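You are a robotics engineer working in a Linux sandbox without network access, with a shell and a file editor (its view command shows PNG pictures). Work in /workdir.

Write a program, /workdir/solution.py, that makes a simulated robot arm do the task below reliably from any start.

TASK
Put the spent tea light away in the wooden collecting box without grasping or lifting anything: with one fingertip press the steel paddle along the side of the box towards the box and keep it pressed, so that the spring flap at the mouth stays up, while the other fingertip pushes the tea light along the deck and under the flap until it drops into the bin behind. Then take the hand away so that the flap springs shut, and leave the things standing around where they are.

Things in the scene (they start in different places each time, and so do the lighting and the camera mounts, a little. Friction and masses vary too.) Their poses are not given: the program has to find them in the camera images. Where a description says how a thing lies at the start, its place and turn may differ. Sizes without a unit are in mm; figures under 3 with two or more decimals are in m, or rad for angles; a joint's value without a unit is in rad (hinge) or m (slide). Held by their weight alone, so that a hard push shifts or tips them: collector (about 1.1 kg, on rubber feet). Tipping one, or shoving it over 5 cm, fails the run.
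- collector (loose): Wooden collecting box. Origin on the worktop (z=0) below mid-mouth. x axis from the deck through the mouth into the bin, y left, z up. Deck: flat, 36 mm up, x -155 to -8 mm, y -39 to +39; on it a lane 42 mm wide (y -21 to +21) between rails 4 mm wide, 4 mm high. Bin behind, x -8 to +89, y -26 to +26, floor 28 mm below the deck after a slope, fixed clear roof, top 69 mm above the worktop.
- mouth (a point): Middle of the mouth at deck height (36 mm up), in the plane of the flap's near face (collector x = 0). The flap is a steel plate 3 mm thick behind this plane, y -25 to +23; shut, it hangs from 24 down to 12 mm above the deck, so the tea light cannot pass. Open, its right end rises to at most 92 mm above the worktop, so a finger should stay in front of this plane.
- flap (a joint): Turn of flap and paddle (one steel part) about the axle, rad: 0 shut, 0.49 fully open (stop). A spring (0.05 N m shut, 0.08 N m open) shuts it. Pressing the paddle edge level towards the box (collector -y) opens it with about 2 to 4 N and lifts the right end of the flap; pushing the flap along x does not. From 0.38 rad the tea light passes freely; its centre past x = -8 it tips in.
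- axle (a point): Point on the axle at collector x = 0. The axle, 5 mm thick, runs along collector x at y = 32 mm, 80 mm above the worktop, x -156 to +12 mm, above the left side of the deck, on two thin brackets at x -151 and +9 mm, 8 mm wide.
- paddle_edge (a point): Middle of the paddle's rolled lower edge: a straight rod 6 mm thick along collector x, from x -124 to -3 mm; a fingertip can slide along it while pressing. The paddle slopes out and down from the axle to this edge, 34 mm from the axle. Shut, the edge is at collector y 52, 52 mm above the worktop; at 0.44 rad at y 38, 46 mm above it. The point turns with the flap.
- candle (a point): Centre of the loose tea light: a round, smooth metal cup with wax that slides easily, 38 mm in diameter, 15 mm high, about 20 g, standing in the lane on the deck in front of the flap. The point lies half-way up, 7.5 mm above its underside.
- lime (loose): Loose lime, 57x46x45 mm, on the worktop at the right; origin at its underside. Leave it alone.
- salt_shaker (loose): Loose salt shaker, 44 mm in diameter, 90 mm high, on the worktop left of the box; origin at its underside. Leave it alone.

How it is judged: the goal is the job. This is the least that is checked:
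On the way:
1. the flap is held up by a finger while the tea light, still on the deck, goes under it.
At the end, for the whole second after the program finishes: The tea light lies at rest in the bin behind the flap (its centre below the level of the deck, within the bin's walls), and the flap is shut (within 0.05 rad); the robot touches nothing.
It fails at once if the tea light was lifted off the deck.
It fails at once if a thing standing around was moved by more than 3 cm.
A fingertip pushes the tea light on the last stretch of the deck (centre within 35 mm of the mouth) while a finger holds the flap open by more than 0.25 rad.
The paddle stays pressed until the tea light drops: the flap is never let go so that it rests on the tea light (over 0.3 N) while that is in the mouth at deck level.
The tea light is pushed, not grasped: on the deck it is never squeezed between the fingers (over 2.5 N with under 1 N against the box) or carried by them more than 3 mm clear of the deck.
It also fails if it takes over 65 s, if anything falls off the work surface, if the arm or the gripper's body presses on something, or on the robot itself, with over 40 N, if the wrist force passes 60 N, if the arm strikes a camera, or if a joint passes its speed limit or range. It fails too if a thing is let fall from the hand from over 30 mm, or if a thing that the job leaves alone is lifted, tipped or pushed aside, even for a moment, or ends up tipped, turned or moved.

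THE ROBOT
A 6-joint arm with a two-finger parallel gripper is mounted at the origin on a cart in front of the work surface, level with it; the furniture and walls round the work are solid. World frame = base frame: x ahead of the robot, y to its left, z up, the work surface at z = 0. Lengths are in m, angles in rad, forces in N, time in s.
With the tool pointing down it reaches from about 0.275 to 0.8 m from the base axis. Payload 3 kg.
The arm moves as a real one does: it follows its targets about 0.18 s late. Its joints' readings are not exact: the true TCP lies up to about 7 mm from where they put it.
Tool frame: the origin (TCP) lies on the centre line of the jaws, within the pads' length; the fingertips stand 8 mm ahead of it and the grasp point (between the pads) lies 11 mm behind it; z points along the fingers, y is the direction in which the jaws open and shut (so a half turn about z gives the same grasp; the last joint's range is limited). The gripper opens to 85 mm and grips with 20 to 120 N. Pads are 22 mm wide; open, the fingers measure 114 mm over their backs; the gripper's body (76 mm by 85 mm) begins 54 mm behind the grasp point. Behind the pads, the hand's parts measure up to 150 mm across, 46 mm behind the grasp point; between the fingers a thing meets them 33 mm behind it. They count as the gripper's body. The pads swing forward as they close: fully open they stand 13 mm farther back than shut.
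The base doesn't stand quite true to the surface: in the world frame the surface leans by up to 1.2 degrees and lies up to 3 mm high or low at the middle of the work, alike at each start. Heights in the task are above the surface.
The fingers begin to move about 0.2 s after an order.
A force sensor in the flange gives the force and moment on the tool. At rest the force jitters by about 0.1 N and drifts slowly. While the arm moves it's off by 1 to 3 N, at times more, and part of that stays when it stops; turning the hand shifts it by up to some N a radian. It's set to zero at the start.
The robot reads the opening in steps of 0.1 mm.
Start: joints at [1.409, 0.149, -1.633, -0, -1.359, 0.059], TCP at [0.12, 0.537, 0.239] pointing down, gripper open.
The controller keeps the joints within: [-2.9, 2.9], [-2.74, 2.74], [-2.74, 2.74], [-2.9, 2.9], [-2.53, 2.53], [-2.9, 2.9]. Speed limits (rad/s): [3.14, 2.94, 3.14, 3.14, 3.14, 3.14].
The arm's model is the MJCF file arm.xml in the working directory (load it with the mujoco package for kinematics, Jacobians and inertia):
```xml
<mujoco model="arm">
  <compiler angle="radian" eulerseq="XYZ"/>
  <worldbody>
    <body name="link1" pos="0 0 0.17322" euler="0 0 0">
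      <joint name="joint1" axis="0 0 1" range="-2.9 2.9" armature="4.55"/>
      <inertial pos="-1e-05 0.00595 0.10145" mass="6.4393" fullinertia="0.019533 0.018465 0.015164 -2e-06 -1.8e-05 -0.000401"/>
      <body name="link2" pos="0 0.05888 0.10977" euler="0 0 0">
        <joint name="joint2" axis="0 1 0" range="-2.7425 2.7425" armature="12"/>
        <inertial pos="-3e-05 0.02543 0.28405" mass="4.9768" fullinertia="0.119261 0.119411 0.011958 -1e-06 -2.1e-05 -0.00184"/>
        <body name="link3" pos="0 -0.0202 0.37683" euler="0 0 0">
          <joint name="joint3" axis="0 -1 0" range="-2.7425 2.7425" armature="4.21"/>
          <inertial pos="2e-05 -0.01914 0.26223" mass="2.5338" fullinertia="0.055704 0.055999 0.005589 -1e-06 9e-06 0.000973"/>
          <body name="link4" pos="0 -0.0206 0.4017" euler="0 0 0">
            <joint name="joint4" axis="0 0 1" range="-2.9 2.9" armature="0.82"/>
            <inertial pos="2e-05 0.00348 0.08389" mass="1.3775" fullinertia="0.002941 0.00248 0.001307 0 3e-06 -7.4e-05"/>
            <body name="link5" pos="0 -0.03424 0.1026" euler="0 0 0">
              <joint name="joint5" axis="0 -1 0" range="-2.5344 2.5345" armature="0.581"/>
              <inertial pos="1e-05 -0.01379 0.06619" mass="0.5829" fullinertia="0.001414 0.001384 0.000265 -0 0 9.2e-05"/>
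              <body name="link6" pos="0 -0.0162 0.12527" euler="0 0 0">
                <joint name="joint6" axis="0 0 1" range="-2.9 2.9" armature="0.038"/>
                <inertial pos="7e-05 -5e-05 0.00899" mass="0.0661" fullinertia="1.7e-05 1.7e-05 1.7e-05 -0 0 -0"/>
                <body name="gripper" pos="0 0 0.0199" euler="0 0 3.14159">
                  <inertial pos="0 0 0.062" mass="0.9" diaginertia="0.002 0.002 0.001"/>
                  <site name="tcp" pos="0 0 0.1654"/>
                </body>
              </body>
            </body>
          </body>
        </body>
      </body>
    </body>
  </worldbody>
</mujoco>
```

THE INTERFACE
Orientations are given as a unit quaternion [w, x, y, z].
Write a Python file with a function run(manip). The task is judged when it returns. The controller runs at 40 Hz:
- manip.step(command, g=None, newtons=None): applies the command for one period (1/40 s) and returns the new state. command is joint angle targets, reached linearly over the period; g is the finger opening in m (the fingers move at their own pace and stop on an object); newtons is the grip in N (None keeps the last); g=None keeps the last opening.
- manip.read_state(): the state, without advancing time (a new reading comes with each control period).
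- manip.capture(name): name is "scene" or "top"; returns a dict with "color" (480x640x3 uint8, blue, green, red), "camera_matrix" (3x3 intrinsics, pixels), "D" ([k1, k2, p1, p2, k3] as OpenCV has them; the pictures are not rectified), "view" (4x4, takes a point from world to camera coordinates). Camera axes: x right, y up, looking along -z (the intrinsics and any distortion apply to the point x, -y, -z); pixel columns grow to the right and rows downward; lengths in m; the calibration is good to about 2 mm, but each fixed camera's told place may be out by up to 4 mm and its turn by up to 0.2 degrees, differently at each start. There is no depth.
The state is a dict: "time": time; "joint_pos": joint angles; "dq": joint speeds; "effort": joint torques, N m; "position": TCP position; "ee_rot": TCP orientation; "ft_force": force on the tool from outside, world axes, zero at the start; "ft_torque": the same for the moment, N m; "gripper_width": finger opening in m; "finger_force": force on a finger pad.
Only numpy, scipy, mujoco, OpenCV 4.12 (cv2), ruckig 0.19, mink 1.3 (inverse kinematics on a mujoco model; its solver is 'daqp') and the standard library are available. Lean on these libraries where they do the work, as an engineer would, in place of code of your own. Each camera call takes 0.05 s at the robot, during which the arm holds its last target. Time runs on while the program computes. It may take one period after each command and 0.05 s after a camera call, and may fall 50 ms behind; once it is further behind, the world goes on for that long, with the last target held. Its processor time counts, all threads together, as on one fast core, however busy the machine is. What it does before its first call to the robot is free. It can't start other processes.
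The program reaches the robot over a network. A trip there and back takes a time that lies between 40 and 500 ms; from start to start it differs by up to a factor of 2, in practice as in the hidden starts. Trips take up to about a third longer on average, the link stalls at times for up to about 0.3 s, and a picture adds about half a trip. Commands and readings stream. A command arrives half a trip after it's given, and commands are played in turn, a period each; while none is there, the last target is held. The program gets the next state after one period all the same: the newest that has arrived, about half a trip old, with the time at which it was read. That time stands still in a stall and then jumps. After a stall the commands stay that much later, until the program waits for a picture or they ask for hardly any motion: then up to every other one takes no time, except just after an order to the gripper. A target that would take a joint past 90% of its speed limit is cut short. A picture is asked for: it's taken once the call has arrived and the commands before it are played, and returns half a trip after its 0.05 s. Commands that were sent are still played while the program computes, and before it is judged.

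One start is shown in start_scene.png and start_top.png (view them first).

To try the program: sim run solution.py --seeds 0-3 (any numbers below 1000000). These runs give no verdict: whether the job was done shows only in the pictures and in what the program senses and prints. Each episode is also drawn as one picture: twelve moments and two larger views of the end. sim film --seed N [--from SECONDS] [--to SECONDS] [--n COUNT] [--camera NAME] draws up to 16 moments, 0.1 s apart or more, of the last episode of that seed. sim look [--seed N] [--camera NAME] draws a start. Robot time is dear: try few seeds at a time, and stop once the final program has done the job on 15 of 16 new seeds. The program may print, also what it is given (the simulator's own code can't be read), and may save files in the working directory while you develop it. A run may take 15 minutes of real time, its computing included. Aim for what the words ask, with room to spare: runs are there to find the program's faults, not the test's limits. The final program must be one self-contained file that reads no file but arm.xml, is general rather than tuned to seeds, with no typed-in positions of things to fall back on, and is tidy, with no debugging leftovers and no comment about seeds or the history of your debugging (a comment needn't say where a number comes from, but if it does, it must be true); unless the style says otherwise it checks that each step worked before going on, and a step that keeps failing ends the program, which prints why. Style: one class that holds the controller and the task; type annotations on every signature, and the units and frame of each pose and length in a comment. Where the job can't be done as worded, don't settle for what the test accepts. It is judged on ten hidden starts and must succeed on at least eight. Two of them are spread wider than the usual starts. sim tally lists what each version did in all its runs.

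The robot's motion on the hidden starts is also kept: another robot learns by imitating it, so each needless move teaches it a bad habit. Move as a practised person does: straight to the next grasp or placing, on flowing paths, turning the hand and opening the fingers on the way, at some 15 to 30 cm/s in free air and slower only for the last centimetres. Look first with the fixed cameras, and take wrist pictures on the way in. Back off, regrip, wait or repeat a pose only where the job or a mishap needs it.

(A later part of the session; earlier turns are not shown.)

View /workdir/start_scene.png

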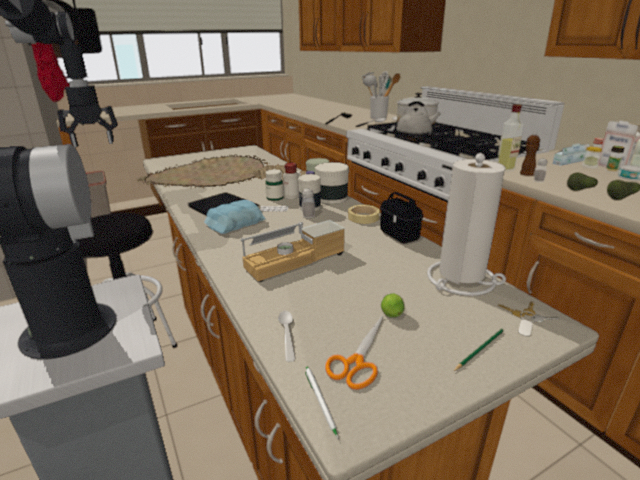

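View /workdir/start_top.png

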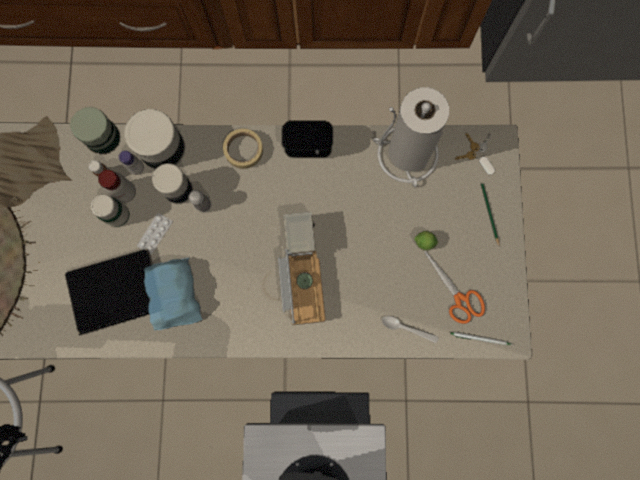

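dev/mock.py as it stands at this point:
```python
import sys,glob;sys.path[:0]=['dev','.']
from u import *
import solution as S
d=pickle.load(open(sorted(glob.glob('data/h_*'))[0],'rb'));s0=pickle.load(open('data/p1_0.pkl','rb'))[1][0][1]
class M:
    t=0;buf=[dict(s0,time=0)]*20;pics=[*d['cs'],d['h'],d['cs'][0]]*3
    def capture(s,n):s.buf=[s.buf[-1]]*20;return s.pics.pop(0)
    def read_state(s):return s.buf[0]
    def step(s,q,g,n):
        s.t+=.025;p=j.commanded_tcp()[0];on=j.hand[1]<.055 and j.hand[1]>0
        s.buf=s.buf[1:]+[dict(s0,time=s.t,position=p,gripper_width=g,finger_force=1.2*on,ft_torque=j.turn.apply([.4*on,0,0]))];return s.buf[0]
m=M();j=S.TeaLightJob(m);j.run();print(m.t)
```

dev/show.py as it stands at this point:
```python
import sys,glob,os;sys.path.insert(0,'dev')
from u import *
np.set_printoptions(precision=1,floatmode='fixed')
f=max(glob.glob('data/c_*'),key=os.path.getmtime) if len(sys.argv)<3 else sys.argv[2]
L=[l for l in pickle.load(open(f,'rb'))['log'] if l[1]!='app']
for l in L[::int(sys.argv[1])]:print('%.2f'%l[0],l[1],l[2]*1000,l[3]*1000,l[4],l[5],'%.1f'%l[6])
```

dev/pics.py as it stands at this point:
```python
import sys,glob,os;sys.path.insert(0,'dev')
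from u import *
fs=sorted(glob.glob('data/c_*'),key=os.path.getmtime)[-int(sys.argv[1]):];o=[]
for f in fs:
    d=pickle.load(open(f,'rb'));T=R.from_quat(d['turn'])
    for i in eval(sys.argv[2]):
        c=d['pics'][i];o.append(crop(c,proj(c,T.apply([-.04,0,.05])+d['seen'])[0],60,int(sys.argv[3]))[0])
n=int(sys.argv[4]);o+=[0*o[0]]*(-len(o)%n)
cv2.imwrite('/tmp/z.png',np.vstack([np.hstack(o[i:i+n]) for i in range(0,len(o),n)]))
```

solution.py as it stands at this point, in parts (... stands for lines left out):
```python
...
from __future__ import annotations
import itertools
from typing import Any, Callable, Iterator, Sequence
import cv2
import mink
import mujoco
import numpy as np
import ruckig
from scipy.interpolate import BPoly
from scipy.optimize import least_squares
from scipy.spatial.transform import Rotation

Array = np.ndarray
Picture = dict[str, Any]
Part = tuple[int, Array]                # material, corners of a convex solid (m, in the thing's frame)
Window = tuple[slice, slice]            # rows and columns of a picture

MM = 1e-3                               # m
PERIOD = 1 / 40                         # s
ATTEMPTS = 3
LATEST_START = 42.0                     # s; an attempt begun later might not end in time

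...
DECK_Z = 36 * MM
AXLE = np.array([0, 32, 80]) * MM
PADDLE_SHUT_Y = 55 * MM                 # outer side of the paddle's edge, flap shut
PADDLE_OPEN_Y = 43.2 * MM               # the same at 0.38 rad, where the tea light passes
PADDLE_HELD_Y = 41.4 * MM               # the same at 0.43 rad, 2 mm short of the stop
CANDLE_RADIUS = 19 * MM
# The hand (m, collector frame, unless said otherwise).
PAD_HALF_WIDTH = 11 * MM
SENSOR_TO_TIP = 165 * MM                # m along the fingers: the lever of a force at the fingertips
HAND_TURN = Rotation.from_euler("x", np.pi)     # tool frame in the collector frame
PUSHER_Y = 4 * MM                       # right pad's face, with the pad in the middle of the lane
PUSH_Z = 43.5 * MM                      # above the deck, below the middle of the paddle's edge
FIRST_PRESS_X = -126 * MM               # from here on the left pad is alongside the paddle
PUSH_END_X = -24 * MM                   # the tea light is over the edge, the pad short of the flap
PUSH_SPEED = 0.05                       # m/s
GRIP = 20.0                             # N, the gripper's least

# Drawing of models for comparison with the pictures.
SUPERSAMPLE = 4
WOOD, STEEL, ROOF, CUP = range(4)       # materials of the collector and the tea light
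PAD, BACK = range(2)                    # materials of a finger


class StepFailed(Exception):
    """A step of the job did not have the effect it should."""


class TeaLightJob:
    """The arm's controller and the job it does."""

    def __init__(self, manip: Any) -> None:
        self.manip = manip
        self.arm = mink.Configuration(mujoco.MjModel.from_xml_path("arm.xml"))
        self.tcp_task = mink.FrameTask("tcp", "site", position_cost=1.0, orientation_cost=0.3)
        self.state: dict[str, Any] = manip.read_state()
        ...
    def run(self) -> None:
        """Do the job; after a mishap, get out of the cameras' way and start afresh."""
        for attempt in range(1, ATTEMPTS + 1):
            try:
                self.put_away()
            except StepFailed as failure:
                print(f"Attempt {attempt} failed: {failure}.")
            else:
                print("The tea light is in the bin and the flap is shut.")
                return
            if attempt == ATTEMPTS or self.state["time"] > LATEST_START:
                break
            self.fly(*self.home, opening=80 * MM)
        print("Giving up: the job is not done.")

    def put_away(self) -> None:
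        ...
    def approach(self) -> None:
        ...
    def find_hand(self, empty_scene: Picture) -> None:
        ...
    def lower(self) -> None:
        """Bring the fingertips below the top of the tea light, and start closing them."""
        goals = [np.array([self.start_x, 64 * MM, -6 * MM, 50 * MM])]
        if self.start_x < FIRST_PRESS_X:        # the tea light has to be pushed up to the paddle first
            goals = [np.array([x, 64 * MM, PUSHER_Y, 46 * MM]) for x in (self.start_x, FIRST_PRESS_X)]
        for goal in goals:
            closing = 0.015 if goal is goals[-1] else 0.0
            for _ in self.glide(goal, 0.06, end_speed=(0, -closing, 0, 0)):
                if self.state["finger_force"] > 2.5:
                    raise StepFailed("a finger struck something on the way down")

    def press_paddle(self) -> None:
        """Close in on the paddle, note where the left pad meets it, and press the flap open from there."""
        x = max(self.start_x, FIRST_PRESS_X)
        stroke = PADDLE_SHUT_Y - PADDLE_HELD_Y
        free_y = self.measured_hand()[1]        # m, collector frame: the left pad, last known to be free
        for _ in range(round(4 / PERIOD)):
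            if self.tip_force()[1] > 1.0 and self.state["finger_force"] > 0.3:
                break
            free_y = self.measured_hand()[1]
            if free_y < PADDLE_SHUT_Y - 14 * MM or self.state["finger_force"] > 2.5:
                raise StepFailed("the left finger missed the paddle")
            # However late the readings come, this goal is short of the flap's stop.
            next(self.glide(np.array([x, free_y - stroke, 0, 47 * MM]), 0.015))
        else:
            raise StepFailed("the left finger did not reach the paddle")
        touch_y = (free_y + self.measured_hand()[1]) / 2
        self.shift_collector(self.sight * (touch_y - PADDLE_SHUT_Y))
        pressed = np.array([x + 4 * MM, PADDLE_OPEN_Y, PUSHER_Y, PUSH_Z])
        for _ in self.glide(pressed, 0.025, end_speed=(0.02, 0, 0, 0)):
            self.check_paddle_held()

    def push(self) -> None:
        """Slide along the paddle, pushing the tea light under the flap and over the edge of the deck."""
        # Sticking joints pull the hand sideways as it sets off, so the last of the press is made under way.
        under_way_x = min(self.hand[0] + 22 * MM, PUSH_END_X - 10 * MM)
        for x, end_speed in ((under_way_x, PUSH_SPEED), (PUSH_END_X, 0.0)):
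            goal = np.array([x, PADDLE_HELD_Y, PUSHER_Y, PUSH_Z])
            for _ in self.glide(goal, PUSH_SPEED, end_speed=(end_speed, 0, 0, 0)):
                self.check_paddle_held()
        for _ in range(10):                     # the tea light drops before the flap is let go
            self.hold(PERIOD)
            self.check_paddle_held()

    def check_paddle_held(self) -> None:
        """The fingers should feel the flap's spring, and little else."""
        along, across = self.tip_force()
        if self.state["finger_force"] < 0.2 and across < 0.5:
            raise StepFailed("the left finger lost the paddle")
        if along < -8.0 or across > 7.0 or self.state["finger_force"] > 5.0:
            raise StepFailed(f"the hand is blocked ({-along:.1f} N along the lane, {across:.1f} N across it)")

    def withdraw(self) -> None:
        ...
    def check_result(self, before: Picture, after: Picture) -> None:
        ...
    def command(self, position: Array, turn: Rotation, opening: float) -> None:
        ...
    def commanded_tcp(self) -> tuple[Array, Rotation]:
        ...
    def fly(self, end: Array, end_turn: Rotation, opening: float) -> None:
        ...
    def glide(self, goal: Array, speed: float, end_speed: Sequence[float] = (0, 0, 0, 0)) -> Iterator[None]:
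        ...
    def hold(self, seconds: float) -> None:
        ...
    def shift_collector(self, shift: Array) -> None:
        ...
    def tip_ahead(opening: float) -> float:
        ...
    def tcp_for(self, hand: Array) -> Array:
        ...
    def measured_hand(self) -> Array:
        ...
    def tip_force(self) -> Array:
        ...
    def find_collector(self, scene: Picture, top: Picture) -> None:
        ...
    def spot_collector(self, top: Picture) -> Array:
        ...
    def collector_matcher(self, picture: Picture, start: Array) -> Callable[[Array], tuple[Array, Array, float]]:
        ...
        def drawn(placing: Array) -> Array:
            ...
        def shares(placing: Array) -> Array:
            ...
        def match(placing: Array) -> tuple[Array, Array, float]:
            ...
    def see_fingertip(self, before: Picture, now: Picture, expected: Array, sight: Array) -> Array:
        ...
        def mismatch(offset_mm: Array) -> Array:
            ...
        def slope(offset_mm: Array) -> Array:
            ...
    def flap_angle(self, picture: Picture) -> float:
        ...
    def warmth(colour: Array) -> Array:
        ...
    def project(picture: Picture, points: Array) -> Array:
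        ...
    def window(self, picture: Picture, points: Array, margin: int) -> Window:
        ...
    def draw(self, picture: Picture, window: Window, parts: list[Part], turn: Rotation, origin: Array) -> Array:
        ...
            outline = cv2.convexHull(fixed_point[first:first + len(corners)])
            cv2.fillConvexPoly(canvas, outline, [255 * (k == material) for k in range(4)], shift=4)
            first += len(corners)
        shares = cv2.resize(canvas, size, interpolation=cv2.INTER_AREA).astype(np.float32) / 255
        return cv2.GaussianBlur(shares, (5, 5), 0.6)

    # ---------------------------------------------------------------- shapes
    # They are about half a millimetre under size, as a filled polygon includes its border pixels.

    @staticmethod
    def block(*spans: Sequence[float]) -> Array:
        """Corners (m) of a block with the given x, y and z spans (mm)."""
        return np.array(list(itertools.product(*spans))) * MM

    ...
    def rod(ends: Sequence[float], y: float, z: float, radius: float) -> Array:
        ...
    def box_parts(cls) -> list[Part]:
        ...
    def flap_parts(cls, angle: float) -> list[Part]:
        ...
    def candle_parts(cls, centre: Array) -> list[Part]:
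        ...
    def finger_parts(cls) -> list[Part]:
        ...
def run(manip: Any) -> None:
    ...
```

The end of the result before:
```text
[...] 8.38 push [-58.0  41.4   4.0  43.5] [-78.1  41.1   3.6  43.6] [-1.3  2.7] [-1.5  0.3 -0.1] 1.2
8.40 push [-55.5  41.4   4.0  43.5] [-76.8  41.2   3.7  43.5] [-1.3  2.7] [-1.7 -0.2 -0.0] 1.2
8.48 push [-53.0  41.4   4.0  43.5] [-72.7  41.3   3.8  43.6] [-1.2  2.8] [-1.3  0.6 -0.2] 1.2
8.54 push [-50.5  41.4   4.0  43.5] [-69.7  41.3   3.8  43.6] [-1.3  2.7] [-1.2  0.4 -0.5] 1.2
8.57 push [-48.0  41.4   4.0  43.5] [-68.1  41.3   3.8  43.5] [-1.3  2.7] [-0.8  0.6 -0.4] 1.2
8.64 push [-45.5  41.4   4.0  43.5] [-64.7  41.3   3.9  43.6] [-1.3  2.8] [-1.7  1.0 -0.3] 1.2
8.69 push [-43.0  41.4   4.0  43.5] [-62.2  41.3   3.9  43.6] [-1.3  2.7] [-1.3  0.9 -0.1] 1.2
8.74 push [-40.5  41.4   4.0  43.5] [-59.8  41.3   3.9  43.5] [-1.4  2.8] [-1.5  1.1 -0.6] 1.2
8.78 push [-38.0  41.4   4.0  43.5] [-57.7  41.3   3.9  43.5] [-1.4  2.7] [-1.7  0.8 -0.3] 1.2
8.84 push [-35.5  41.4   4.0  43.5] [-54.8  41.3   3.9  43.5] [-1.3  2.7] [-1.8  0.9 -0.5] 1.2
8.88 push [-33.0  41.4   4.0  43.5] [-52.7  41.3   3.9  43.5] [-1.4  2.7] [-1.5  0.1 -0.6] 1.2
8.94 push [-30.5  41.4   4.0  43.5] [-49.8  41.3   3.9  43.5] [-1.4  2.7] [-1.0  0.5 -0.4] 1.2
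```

```bash
cd /workdir; python - <<'E'
s=open('solution.py').read()
s=s.replace("under_way_x = min(self.hand[0] + 22 * MM, PUSH_END_X - 10 * MM)","under_way_x = max(FULL_PRESS_X, (self.hand[0] + 2 * PUSH_END_X) / 3 - 10 * MM)")
s=s.replace("""        under_way_x = max(FULL_PRESS_X, (self.hand[0] + 2 * PUSH_END_X) / 3 - 10 * MM)
        for x, end_speed in ((under_way_x, PUSH_SPEED), (PUSH_END_X, 0.0)):""","""        legs = [(FULL_PRESS_X, PUSH_SPEED)] if self.hand[0] < FULL_PRESS_X - 10 * MM else []
        for x, end_speed in legs + [(PUSH_END_X, 0.0)]:""")
s=s.replace("PUSH_END_X = -24","FULL_PRESS_X = -46 * MM                 # the tea light's front is just under the flap\nPUSH_END_X = -24")
s=s.replace("64 * MM, -6 * MM, 50 * MM])]","64 * MM, -6 * MM, 50.5 * MM])]")
s=s.replace("""        free_y = self.measured_hand()[1]        # m""","""        tcp_z = self.hand[3] + self.tip_ahead(self.hand[1] - self.hand[2])     # m, collector frame: kept level
        free_y = self.measured_hand()[1]        # m""")
s=s.replace("""            # However late the readings come, this goal is short of the flap's stop.
            next(self.glide(np.array([x, free_y - stroke, 0, 47 * MM]), 0.015))""","""            left = free_y - stroke              # short of the flap's stop, however late the readings come
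            next(self.glide(np.array([x, left, 0, tcp_z - self.tip_ahead(left)]), 0.015))""")
s=s.replace("PUSHER_Y, 46 * MM]) for x","PUSHER_Y, 47 * MM]) for x")
open('solution.py','w').write(s)
E
python dev/mock.py |tail -1 && (cat solution.py dev/tail.py; echo CAL=False) > dev/r.py && sim run dev/r.py --seeds 20-24 | grep -v -e drawn -e printed -e flap\ [-0]; python dev/show.py 4 | head -40
```

```text
37.799999999998924
seed 20: ran (12.97 s, 0.58 s of it while the program computed)
  peaks (forces smoothed over 0.04 s; joint_speed as a share of its limit): {'wrist_N': 3.11, 'joint_speed': 0.26}
    shift [-2.2 -1.4 -4. ]
    shift [ 0.9  1.6 -1.1]
    The tea light is in the bin and the flap is shut.
    id 114723706 box [ 0.582 -0.119 -0.005] [ 0.007 -0.011  0.019] x0 -0.108
    push z 43.3 43.5 left 41.6 42.1 F [-1.7  2.6  1.1] [-1.2  3.1  1.3]
seed 21: ran (12.15 s, 0.08 s of it while the program computed)
  peaks (forces smoothed over 0.04 s; joint_speed as a share of its limit): {'wrist_N': 3.05, 'joint_speed': 0.22}
    shift [ 0.8 -5.  -8.8]
    shift [-0.9 -4.5  2.5]
    The tea light is in the bin and the flap is shut.
    id 111054942 box [ 0.64  -0.015 -0.004] [ 0.019 -0.017 -0.289] x0 -0.1
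    push z 43.4 43.6 left 41.5 42.4 F [-1.3  2.4  1.1] [-0.3  2.9  1.4]
seed 22: ran (12.32 s, 0.28 s of it while the program computed)
  peaks (forces smoothed over 0.04 s; joint_speed as a share of its limit): {'wrist_N': 3.38, 'joint_speed': 0.24}
    shift [ 0.5 -2.6 -4.5]
    shift [ 0.2  0.7 -0.4]
    The tea light is in the bin and the flap is shut.
    id 107154638 box [ 0.572 -0.015 -0.005] [-0.004 -0.009 -0.079] x0 -0.116
    push z 43.5 43.6 left 41.3 41.9 F [-1.6  2.2  1. ] [-0.2  3.   1.5]
seed 23: ran (12.42 s, 0.15 s of it while the program computed)
  peaks (forces smoothed over 0.04 s; joint_speed as a share of its limit): {'wrist_N': 2.94, 'joint_speed': 0.21}
    shift [ 0.2 -2.6 -5.6]
    shift [-0.2 -1.6  0.7]
    The tea light is in the bin and the flap is shut.
    id 112678448 box [ 0.627  0.064 -0.004] [ 0.013 -0.016 -0.278] x0 -0.099
    push z 43.5 43.5 left 41.4 42.3 F [-1.5  2.3  1.1] [0.4 2.8 1.3]
seed 24: ran (12.14 s, 0.21 s of it while the program computed)
  peaks (forces smoothed over 0.04 s; joint_speed as a share of its limit): {'wrist_N': 3.08, 'joint_speed': 0.26}
    shift [ 3.7 -4.4 -5.6]
    shift [-0.9 -2.5  1.4]
    The tea light is in the bin and the flap is shut.
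    id 102759615 box [ 0.496 -0.011 -0.007] [-0.015 -0.011  0.006] x0 -0.101
    push z 43.4 43.6 left 41.4 42.0 F [-1.3  2.6  1.2] [0.  2.9 1.4]
5 run
4.73 low [-107.6   72.3   -7.6   67.6] [-107.4   72.4   -7.7   68.0] [-0.0 -0.0] [1.6 1.8 0.1] 0.0
4.86 low [-106.7   71.5   -7.3   66.6] [-107.4   72.3   -7.7   67.8] [-0.0  0.1] [1.8 1.6 0.3] 0.0
4.96 low [-105.2   69.8   -7.0   62.5] [-107.5   72.3   -7.7   67.7] [-0.0  0.1] [1.7 1.7 0.4] 0.0
5.06 low [-103.6   68.1   -6.7   56.6] [-107.5   72.3   -7.7   67.6] [-0.0  0.1] [1.7 1.6 0.3] 0.0
5.17 low [-102.0   66.4   -6.4   52.0] [-107.6   72.2   -7.7   66.8] [-0.0  0.1] [1.4 1.8 0.3] 0.0
5.26 low [-100.9   64.7   -6.0   50.5] [-107.5   71.1   -7.4   63.8] [ 0.0 -0.0] [1.9 2.1 0.5] 0.0
5.35 press [-100.9   63.1   -5.9   50.4] [-107.2   69.5   -7.4   58.8] [-0.0  0.0] [2.7 2.1 0.0] 0.0
5.42 press [-100.9   61.6   -4.9   49.8] [-107.0   68.1   -7.4   54.2] [-0.2 -0.0] [ 1.1  2.1 -0.6] 0.0
5.56 press [-100.9   60.1   -4.0   49.2] [-104.4   65.7   -6.8   50.0] [ 0.1 -0.1] [ 1.4  1.9 -0.2] 0.0
5.66 press [-100.9   58.6   -3.3   48.7] [-102.5   64.2   -6.4   49.8] [ 0.0 -0.1] [ 1.6  1.7 -0.2] 0.0
5.76 press [-100.9   57.1   -2.7   48.2] [-101.7   63.0   -5.9   49.8] [0.0 0.0] [1.6 1.6 0.2] 0.0
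5.84 press [-100.9   55.6   -2.3   47.8] [-101.5   61.7   -5.1   49.3] [ 0.0 -0.1] [ 1.3  2.0 -0.1] 0.0
5.95 press [-100.9   54.1   -1.9   47.4] [-101.3   59.9   -4.3   48.7] [ 0.1 -0.0] [1.2 1.9 0.2] 0.0
6.07 press [-100.9   52.6   -1.6   47.0] [-101.1   58.0   -3.6   48.1] [ 0.1 -0.0] [ 1.4  1.7 -0.3] 0.0
6.17 press [-100.9   51.1   -1.3   46.7] [-101.1   56.5   -3.1   47.7] [0.0 0.0] [ 1.5  1.7 -0.2] 0.0
6.25 press [-100.9   49.6   -1.1   46.3] [-101.1   55.3   -2.8   47.3] [ 0.1 -0.0] [ 1.7  1.6 -0.1] 0.0
6.36 press [-100.9   48.1   -0.9   46.0] [-101.0   53.5   -2.3   46.8] [-0.0  0.0] [ 1.4  1.8 -0.1] 0.0
6.44 press [-100.9   46.6   -0.8   45.7] [-101.0   52.3   -2.1   46.5] [-0.2  1.7] [1.3 3.0 0.1] 0.7
6.55 press [-99.6  47.3   2.3  44.1] [-100.1   53.4    0.9   44.8] [0.0 2.8] [ 1.7  4.8 -1.0] 1.4
6.66 press [-98.8  44.8   3.1  43.8] [-100.1   51.8    1.1   44.4] [0.0 3.0] [ 1.6  4.8 -1.4] 1.4
6.75 press [-97.9  43.3   3.9  43.6] [-100.1   50.3    1.2   44.1] [-0.0  2.8] [ 1.5  5.0 -1.1] 1.4
6.87 push [-95.9  43.2   4.0  43.5] [-100.1   48.5    1.3   43.8] [0.0 2.9] [ 1.7  4.5 -1.5] 1.4
6.96 push [-93.0  43.0   4.0  43.5] [-99.6  46.8   1.6  43.7] [-0.7  2.8] [ 0.9  4.5 -1.2] 1.3
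7.04 push [-88.2  42.8   4.0  43.5] [-98.3  44.8   2.7  44.1] [-0.8  2.8] [ 0.5  5.2 -1.1] 1.3
7.15 push [-83.2  42.7   4.0  43.5] [-95.8  43.3   3.8  45.3] [-0.9  2.9] [ 1.2  4.1 -1.0] 1.3
7.25 push [-78.2  42.5   4.0  43.5] [-93.4  43.0   3.9  45.6] [-1.2  2.7] [0.2 4.0 0.2] 1.2
7.37 push [-73.2  42.3   4.0  43.5] [-89.5  42.8   3.8  44.9] [-1.1  2.7] [ 0.3  3.9 -0.1] 1.2
7.47 push [-68.2  42.1   4.0  43.5] [-85.1  42.7   3.7  44.2] [-1.2  2.7] [ 0.1  4.0 -0.0] 1.2
7.56 push [-63.2  42.0   4.0  43.5] [-80.7  42.4   3.8  43.8] [-1.2  2.7] [0.5 3.6 0.5] 1.2
7.65 push [-58.2  41.8   4.0  43.5] [-76.1  42.3   3.8  43.6] [-1.1  2.8] [0.1 4.1 0.3] 1.2
7.76 push [-53.2  41.6   4.0  43.5] [-70.6  42.1   3.8  43.6] [-1.1  2.7] [ 0.3  4.6 -0.4] 1.2
7.86 push [-48.2  41.4   4.0  43.5] [-66.2  41.8   3.7  43.6] [-1.2  2.8] [-0.1  4.3  0.2] 1.2
7.96 push [-43.2  41.4   4.0  43.5] [-61.3  41.9   3.9  43.6] [-1.1  2.7] [0.5 4.4 0.6] 1.2
8.06 push [-38.2  41.4   4.0  43.5] [-56.4  41.9   4.0  43.5] [-1.2  2.8] [0.6 4.2 0.9] 1.2
8.17 push [-33.2  41.4   4.0  43.5] [-51.1  41.6   4.0  43.5] [-1.2  2.8] [-0.1  4.5 -0.2] 1.2
8.27 push [-28.2  41.4   4.0  43.5] [-46.1  41.5   4.1  43.5] [-1.1  2.7] [ 0.1  3.8 -0.2] 1.2
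8.34 push [-24.7  41.4   4.0  43.5] [-42.4  41.5   4.0  43.5] [-1.2  2.8] [ 0.3  4.0 -0.4] 1.2
8.46 push [-24.0  41.4   4.0  43.5] [-36.6  41.5   4.0  43.5] [-1.2  2.6] [0.3 4.4 0.1] 1.2
8.57 push [-24.0  41.4   4.0  43.5] [-31.2  41.5   4.0  43.5] [-1.0  2.7] [ 0.1  4.4 -0.5] 1.2
8.63 push [-24.0  41.4   4.0  43.5] [-28.2  41.5   4.0  43.5] [-1.0  2.8] [ 0.6  5.0 -0.2] 1.2
```

```bash
cd /workdir; python - <<'E'
s=open('solution.py').read()
s=s.replace('''class StepFailed(Exception):
    """A step of the job did not have the effect it should."""


''','').replace("StepFailed","RuntimeError")
s=s.replace('"""The arm\'s controller and the job it does."""','"""The arm\'s controller and the job it does. A step that does not work raises RuntimeError."""')
s=s.replace("They are about half a millimetre under size","They are drawn a little under size")
s=s.replace("# rows and columns of a picture","# rows and columns of a picture")
open('solution.py','w').write(s)
E
(cat solution.py dev/tail.py | sed "s/<32/<45/"; cat <<'E'
CAL=False
_push=Dev.push;n=[0]
def push(self):
    global FIRST_PRESS_X
    n[0]+=1
    if n[0]>1:return _push(self)
    for _ in self.glide(np.array([-.066,PADDLE_HELD_Y,PUSHER_Y,PUSH_Z]),.04):pass
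    FIRST_PRESS_X=-.126
Dev.push=push
FIRST_PRESS_X=-.096
E
) > dev/r.py; sim run dev/r.py --seeds 3 | grep -v -e drawn -e printed; python dev/show.py 6 | head -32;python dev/pics.py 1 "(0,2,3,4,6,7)" 4 3
```

View /tmp/z.png

```text
seed 3: ran (26.62 s, 0.69 s of it while the program computed)
  peaks (forces smoothed over 0.04 s; joint_speed as a share of its limit): {'wrist_N': 4.87, 'joint_speed': 0.26}
    shift [-1.9 -1.3 -3.5]
    shift [-0.2 -0.4  0.3]
    Attempt 1 failed: the tea light is still on the deck.
    shift [-1.8 -1.8 -4.2]
    shift [-0.8 -1.1  0.8]
    flap 0.02
    flap -0.02
    The tea light is in the bin and the flap is shut.
    id 103593526 box [ 0.606 -0.132 -0.005] [-0.007 -0.018  0.059] x0 -0.071
    push z 43.3 43.7 left 38.7 43.0 F [-2.6  2.6  1.1] [-0.6  6.1  2.7]
1 run
5.23 low [-120.6   69.3  -10.7   65.5] [-120.4   69.2  -10.8   65.8] [-0.0 -0.0] [ 0.2 -1.8 -0.2] 0.0
5.38 low [-120.3   68.0   -8.2   62.8] [-120.5   69.3  -10.8   65.6] [ 0.1 -0.0] [ 0.3 -1.8 -0.2] 0.0
5.53 low [-120.0   66.3   -2.1   54.5] [-120.6   69.3  -10.8   65.5] [-0.0  0.0] [ 0.4 -1.6 -0.1] 0.0
5.69 low [-119.7   64.6    3.2   47.8] [-120.3   68.6  -10.2   64.1] [ 0.0 -0.0] [ 0.1 -1.6  0.2] 0.0
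5.84 low [-119.5   64.0    4.0   47.0] [-120.6   65.3   -6.7   56.9] [-0.1 -0.1] [-0.3 -2.6 -0.1] 0.0
5.99 low [-116.9   64.3    4.0   47.0] [-120.7   63.8   -0.4   49.3] [-0.0  0.1] [-0.2 -1.4 -0.3] 0.0
6.12 low [-108.5   64.6    4.0   47.0] [-120.2   63.0    2.8   47.0] [0.1 0.0] [ 0.1 -1.9 -0.2] 0.0
6.28 low [-99.8  64.9   4.0  47.0] [-120.4   64.2    4.1   45.6] [0.1 0.0] [ 0.2 -1.8  0.1] 0.0
6.42 low [-96.1  64.7   4.0  47.0] [-114.6   64.8    4.4   44.6] [-0.2 -0.0] [-0.2 -2.0 -0.7] 0.0
6.58 press [-96.0  62.5   3.8  46.9] [-102.4   64.6    3.9   46.2] [ 0.1 -0.0] [-0.2 -1.4  0.1] 0.0
6.74 press [-96.0  60.3   3.1  46.6] [-97.2  64.9   3.8  46.4] [-0.0 -0.0] [ 0.0 -1.6 -0.2] 0.0
6.88 press [-96.0  58.0   2.4  46.3] [-96.2  64.1   4.2  46.6] [-0.0 -0.1] [-0.6 -1.7 -0.4] 0.0
7.03 press [-96.0  55.8   1.8  46.0] [-95.6  63.0   5.0  46.7] [-0.1 -0.1] [-0.5 -2.0 -0.6] 0.0
7.18 press [-96.0  53.5   1.2  45.6] [-95.2  61.9   5.4  46.5] [-0.1  0.0] [-0.2 -1.6 -0.5] 0.0
7.32 press [-96.0  51.3   0.8  45.3] [-95.4  58.9   3.7  46.2] [ 0.1 -0.0] [-0.4 -1.6 -0.6] 0.0
7.45 press [-96.0  49.0   0.6  44.9] [-95.8  55.7   2.1  45.9] [0.0 0.1] [-0.1 -1.3 -0.3] 0.0
7.63 press [-95.3  46.7   1.3  44.2] [-95.9  53.1   1.6  45.1] [0.2 2.9] [ 0.7  1.4 -1.7] 1.4
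7.78 press [-93.4  43.5   3.7  43.7] [-96.0  51.2   1.0  44.8] [0.0 2.9] [ 0.1  1.2 -1.6] 1.4
7.93 press [-90.6  43.1   4.0  43.5] [-95.8  48.8   0.6  44.6] [-0.3  2.9] [-0.2  1.3 -1.3] 1.4
8.09 press [-85.3  42.8   4.0  43.5] [-94.6  45.7   1.6  44.2] [-1.1  2.7] [-1.0  1.2 -1.0] 1.3
8.23 press [-79.3  42.4   4.0  43.5] [-92.5  43.0   3.4  43.6] [-1.3  2.6] [-1.4  1.0 -0.6] 1.2
8.38 press [-73.3  42.1   4.0  43.5] [-89.1  42.0   2.9  43.7] [-1.4  2.7] [-1.5  0.5 -0.3] 1.3
8.54 press [-67.6  41.7   4.0  43.5] [-83.1  40.6   1.8  43.6] [-1.4  2.8] [-1.3  0.7 -0.6] 1.3
8.69 press [-66.0  41.4   4.0  43.5] [-77.4  39.2   0.9  43.5] [-1.4  2.7] [-1.5  0.8 -0.1] 1.3
8.84 out [-66.0  43.1   2.6  43.3] [-71.2  40.0   2.0  43.5] [-1.3  2.8] [-1.8  0.9 -0.4] 1.2
8.98 out [-66.0  50.9  -0.4  43.1] [-67.1  40.8   3.0  43.4] [-1.2  2.6] [-0.5  0.2 -0.2] 1.2
9.13 out [-66.0  58.3  -3.4  44.7] [-66.2  41.2   3.7  43.3] [-0.8  2.4] [-0.7  0.2  0.1] 1.1
9.28 out [-66.0  60.4  -4.0  51.5] [-66.1  44.4   2.8  43.3] [-0.1  2.0] [-0.3 -0.3  0.7] 0.9
9.43 out [-67.2  61.0  -4.0  61.7] [-65.9  52.0  -0.3  44.2] [-0.4  1.4] [-0.7 -0.8  0.4] 0.7
9.58 out [-68.7  61.5  -4.0  80.2] [-65.0  58.4  -3.9  46.4] [-0.0 -0.0] [ 0.0 -2.1 -0.1] 0.0
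9.72 out [-70.2  62.0  -4.0 106.9] [-65.5  60.1  -4.3  51.5] [ 0.0 -0.1] [ 0.2 -2.1 -1.0] 0.0
9.89 out [-71.7  62.5  -4.0 134.8] [-67.7  61.0  -4.1  68.3] [ 0.0 -0.1] [ 0.7 -2.2 -0.8] 0.0
Exception ignored on flushing sys.stdout:
BrokenPipeError: [Errno 32] Broken pipe
```

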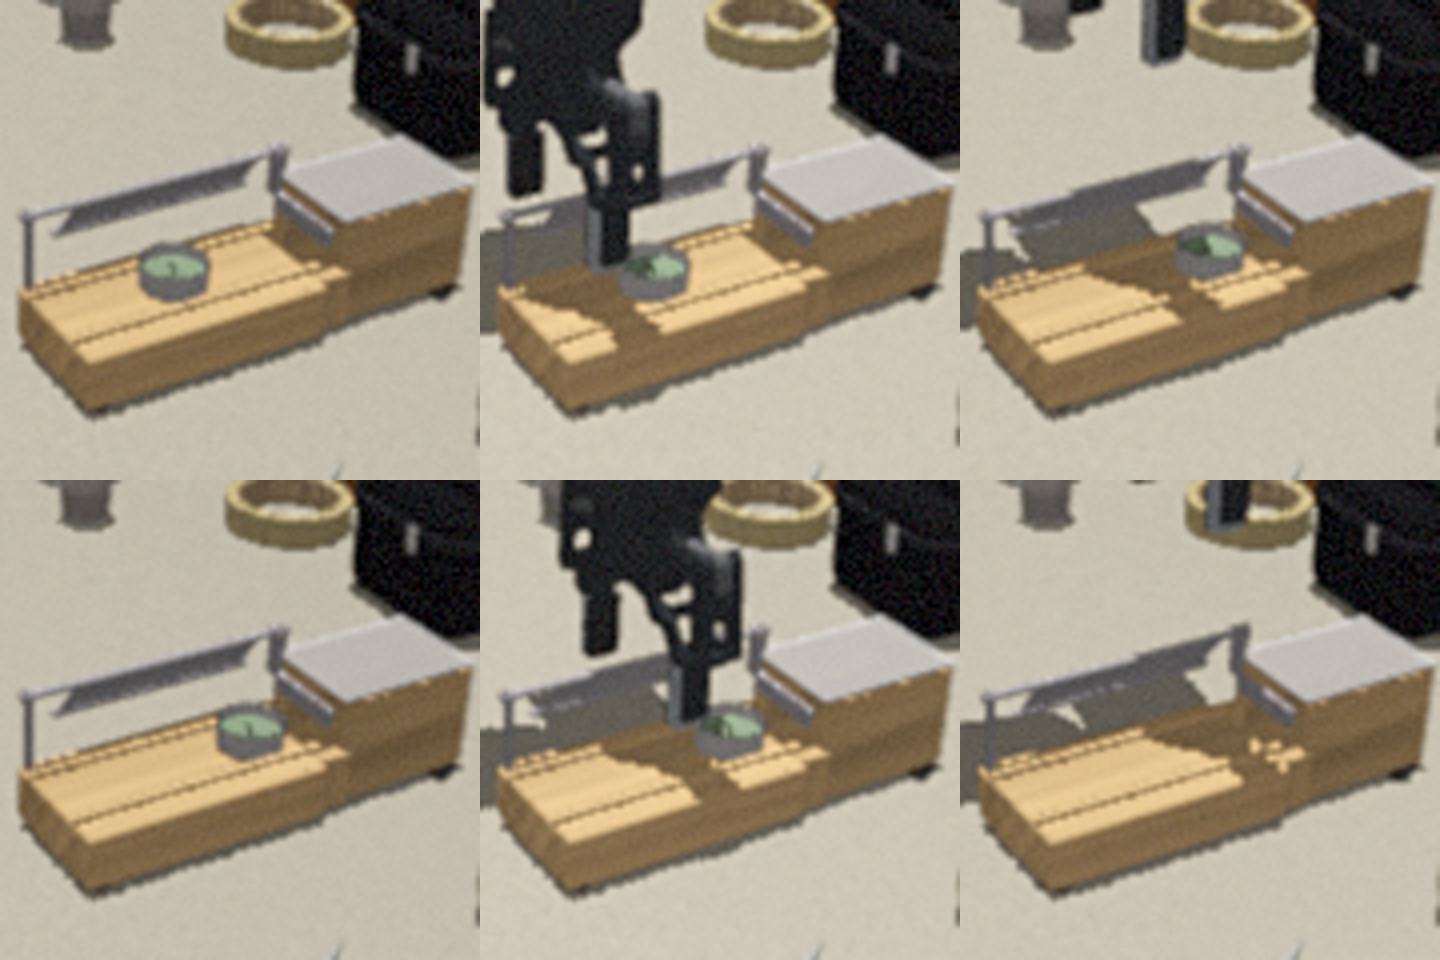

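```bash
cd /workdir; sed -i 's/across > 7.0 or self.state\["finger_force"\] > 5.0/across > 9.0 or self.state["finger_force"] > 6.0/' solution.py; grep -n "across > " solution.py; awk 'length>120' solution.py; sim run solution.py --seeds 1000-1007 | grep -v printed; sim run solution.py --seeds 1008-1015 | grep -v printed
```

```text
183:        if along < -8.0 or across > 9.0 or self.state["finger_force"] > 6.0:
seed 1000: ran (13.11 s, 0.22 s of it while the program computed)
  peaks (forces smoothed over 0.04 s; joint_speed as a share of its limit): {'wrist_N': 3.1, 'joint_speed': 0.22}
    The tea light is in the bin and the flap is shut.
seed 1001: ran (14.0 s, 0.39 s of it while the program computed)
  peaks (forces smoothed over 0.04 s; joint_speed as a share of its limit): {'wrist_N': 3.18, 'joint_speed': 0.26}
    The tea light is in the bin and the flap is shut.
seed 1002: ran (12.53 s, 0.38 s of it while the program computed)
  peaks (forces smoothed over 0.04 s; joint_speed as a share of its limit): {'wrist_N': 3.02, 'joint_speed': 0.24}
    The tea light is in the bin and the flap is shut.
seed 1003: ran (12.97 s, 0.44 s of it while the program computed)
  peaks (forces smoothed over 0.04 s; joint_speed as a share of its limit): {'wrist_N': 3.26, 'joint_speed': 0.26}
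    The tea light is in the bin and the flap is shut.
seed 1004: ran (12.71 s, 0.23 s of it while the program computed)
  peaks (forces smoothed over 0.04 s; joint_speed as a share of its limit): {'wrist_N': 3.23, 'joint_speed': 0.23}
    The tea light is in the bin and the flap is shut.
seed 1005: ran (11.67 s, 0.13 s of it while the program computed)
  peaks (forces smoothed over 0.04 s; joint_speed as a share of its limit): {'wrist_N': 3.1, 'joint_speed': 0.2}
    The tea light is in the bin and the flap is shut.
seed 1006: ran (12.17 s, 0.31 s of it while the program computed)
  peaks (forces smoothed over 0.04 s; joint_speed as a share of its limit): {'wrist_N': 3.1, 'joint_speed': 0.21}
    The tea light is in the bin and the flap is shut.
seed 1007: ran (12.72 s, 0.28 s of it while the program computed)
  peaks (forces smoothed over 0.04 s; joint_speed as a share of its limit): {'wrist_N': 3.29, 'joint_speed': 0.21}
    The tea light is in the bin and the flap is shut.
seed 1000 drawn, picture: /workdir/pics/film_39_1000.png
seed 1001 drawn, picture: /workdir/pics/film_39_1001.png
seed 1002 drawn, picture: /workdir/pics/film_39_1002.png
seed 1003 drawn, picture: /workdir/pics/film_39_1003.png
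seed 1004 drawn, picture: /workdir/pics/film_39_1004.png
seed 1005 drawn, picture: /workdir/pics/film_39_1005.png
seed 1006 drawn, picture: /workdir/pics/film_39_1006.png
seed 1007 drawn, picture: /workdir/pics/film_39_1007.png
8 run
seed 1008: ran (11.85 s, 0.24 s of it while the program computed)
  peaks (forces smoothed over 0.04 s; joint_speed as a share of its limit): {'wrist_N': 3.15, 'joint_speed': 0.23}
    The tea light is in the bin and the flap is shut.
seed 1009: ran (12.54 s, 0.38 s of it while the program computed)
  peaks (forces smoothed over 0.04 s; joint_speed as a share of its limit): {'wrist_N': 3.3, 'joint_speed': 0.28}
    The tea light is in the bin and the flap is shut.
seed 1010: ran (12.6 s, 0.53 s of it while the program computed)
  peaks (forces smoothed over 0.04 s; joint_speed as a share of its limit): {'wrist_N': 3.26, 'joint_speed': 0.27}
    The tea light is in the bin and the flap is shut.
seed 1011: ran (13.08 s, 0.31 s of it while the program computed)
  peaks (forces smoothed over 0.04 s; joint_speed as a share of its limit): {'wrist_N': 3.01, 'joint_speed': 0.23}
    The tea light is in the bin and the flap is shut.
seed 1012: ran (12.12 s, 0.37 s of it while the program computed)
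  peaks (forces smoothed over 0.04 s; joint_speed as a share of its limit): {'wrist_N': 3.05, 'joint_speed': 0.24}
    The tea light is in the bin and the flap is shut.
seed 1013: ran (12.75 s, 0.47 s of it while the program computed)
  peaks (forces smoothed over 0.04 s; joint_speed as a share of its limit): {'wrist_N': 3.3, 'joint_speed': 0.24}
    The tea light is in the bin and the flap is shut.
seed 1014: ran (12.06 s, 0.36 s of it while the program computed)
  peaks (forces smoothed over 0.04 s; joint_speed as a share of its limit): {'wrist_N': 3.18, 'joint_speed': 0.22}
    The tea light is in the bin and the flap is shut.
seed 1015: ran (12.2 s, 0.38 s of it while the program computed)
  peaks (forces smoothed over 0.04 s; joint_speed as a share of its limit): {'wrist_N': 3.21, 'joint_speed': 0.25}
    The tea light is in the bin and the flap is shut.
seed 1008 drawn, picture: /workdir/pics/film_47_1008.png
seed 1009 drawn, picture: /workdir/pics/film_47_1009.png
seed 1010 drawn, picture: /workdir/pics/film_47_1010.png
seed 1011 drawn, picture: /workdir/pics/film_47_1011.png
seed 1012 drawn, picture: /workdir/pics/film_47_1012.png
seed 1013 drawn, picture: /workdir/pics/film_47_1013.png
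seed 1014 drawn, picture: /workdir/pics/film_47_1014.png
seed 1015 drawn, picture: /workdir/pics/film_47_1015.png
8 run
```

```bash
cd /workdir; python - <<'E'
import cv2,glob,numpy as np
fs=sorted(glob.glob('pics/film_*_10[01][0-9].png'),key=lambda f:f[-8:]);o=[]
for f in fs:
    I=cv2.imread(f);o.append(cv2.resize(I[820:1010,770:1040],None,fx=1.8,fy=1.8,interpolation=cv2.INTER_CUBIC))
cv2.imwrite('/tmp/z.png',np.vstack([np.hstack(o[i:i+4]) for i in range(0,16,4)]))
E
sim film --seed 1009 --from 6.5 --to 10.5 --n 12; sim tally; grep -n "print\|dbg" solution.py
```

View /tmp/z.png

```text
picture: /workdir/pics/part_1_1009.png
version 1, dev/probe1.py: 1 runs, on seeds 0; peak wrist force 1 N, highest fall 0 mm, largest shift of a thing to be left alone 0 mm
version 2, dev/probe2.py: 11 runs, on seeds 1-11; peak wrist force 0 N, highest fall 0 mm, largest shift of a thing to be left alone 0 mm
version 3, dev/r.py: 6 runs, on seeds 1-6; peak wrist force 1 N, highest fall 0 mm, largest shift of a thing to be left alone 0 mm
version 4, dev/r.py: 1 runs, on seeds 2; peak wrist force 1 N, highest fall 0 mm, largest shift of a thing to be left alone 0 mm
version 5, dev/r.py: 1 runs, on seeds 2; peak wrist force 17 N, highest fall 0 mm, largest shift of a thing to be left alone 0 mm
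version 6, dev/r.py: 1 runs, on seeds 1; peak wrist force 29 N, highest fall 4 mm, largest shift of a thing to be left alone 0 mm
version 7, dev/r.py: 4 runs, on seeds 3-6; peak wrist force 4 N, highest fall 5 mm, largest shift of a thing to be left alone 0 mm
version 8, dev/r.py: 5 runs, on seeds 20-24; peak wrist force 3 N, highest fall 5 mm, largest shift of a thing to be left alone 0 mm
version 9, dev/r.py: 1 runs, on seeds 3; peak wrist force 5 N, highest fall 4 mm, largest shift of a thing to be left alone 0 mm
version 10, solution.py as it stands: 16 runs, on seeds 1000-1015; peak wrist force 3 N, highest fall 5 mm, largest shift of a thing to be left alone 0 mm
90:                print(f"Attempt {attempt} failed: {failure}.")
92:                print("The tea light is in the bin and the flap is shut.")
97:        print("Giving up: the job is not done.")
```

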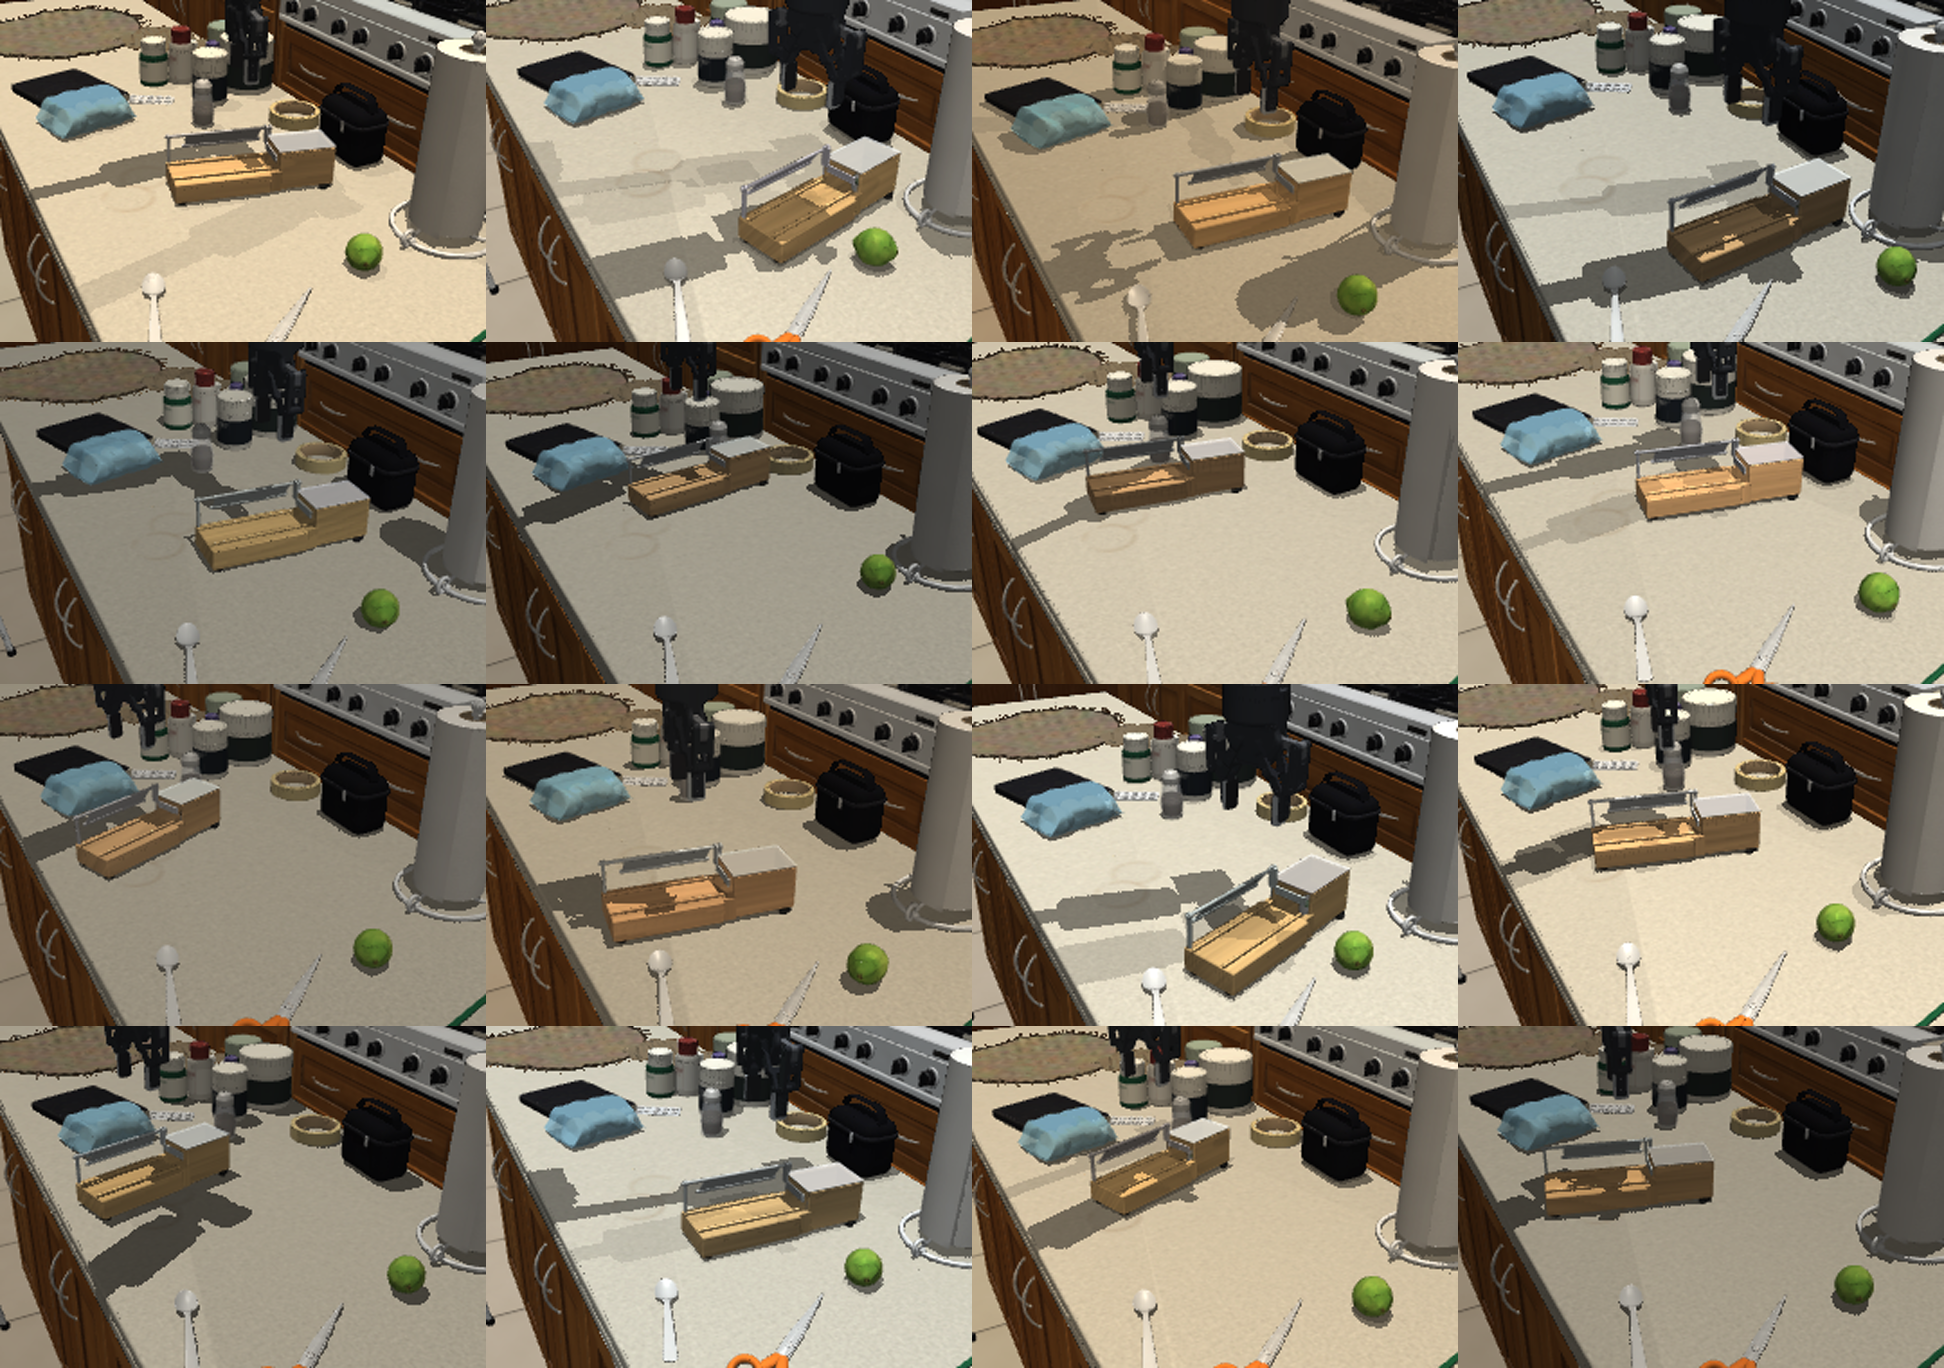

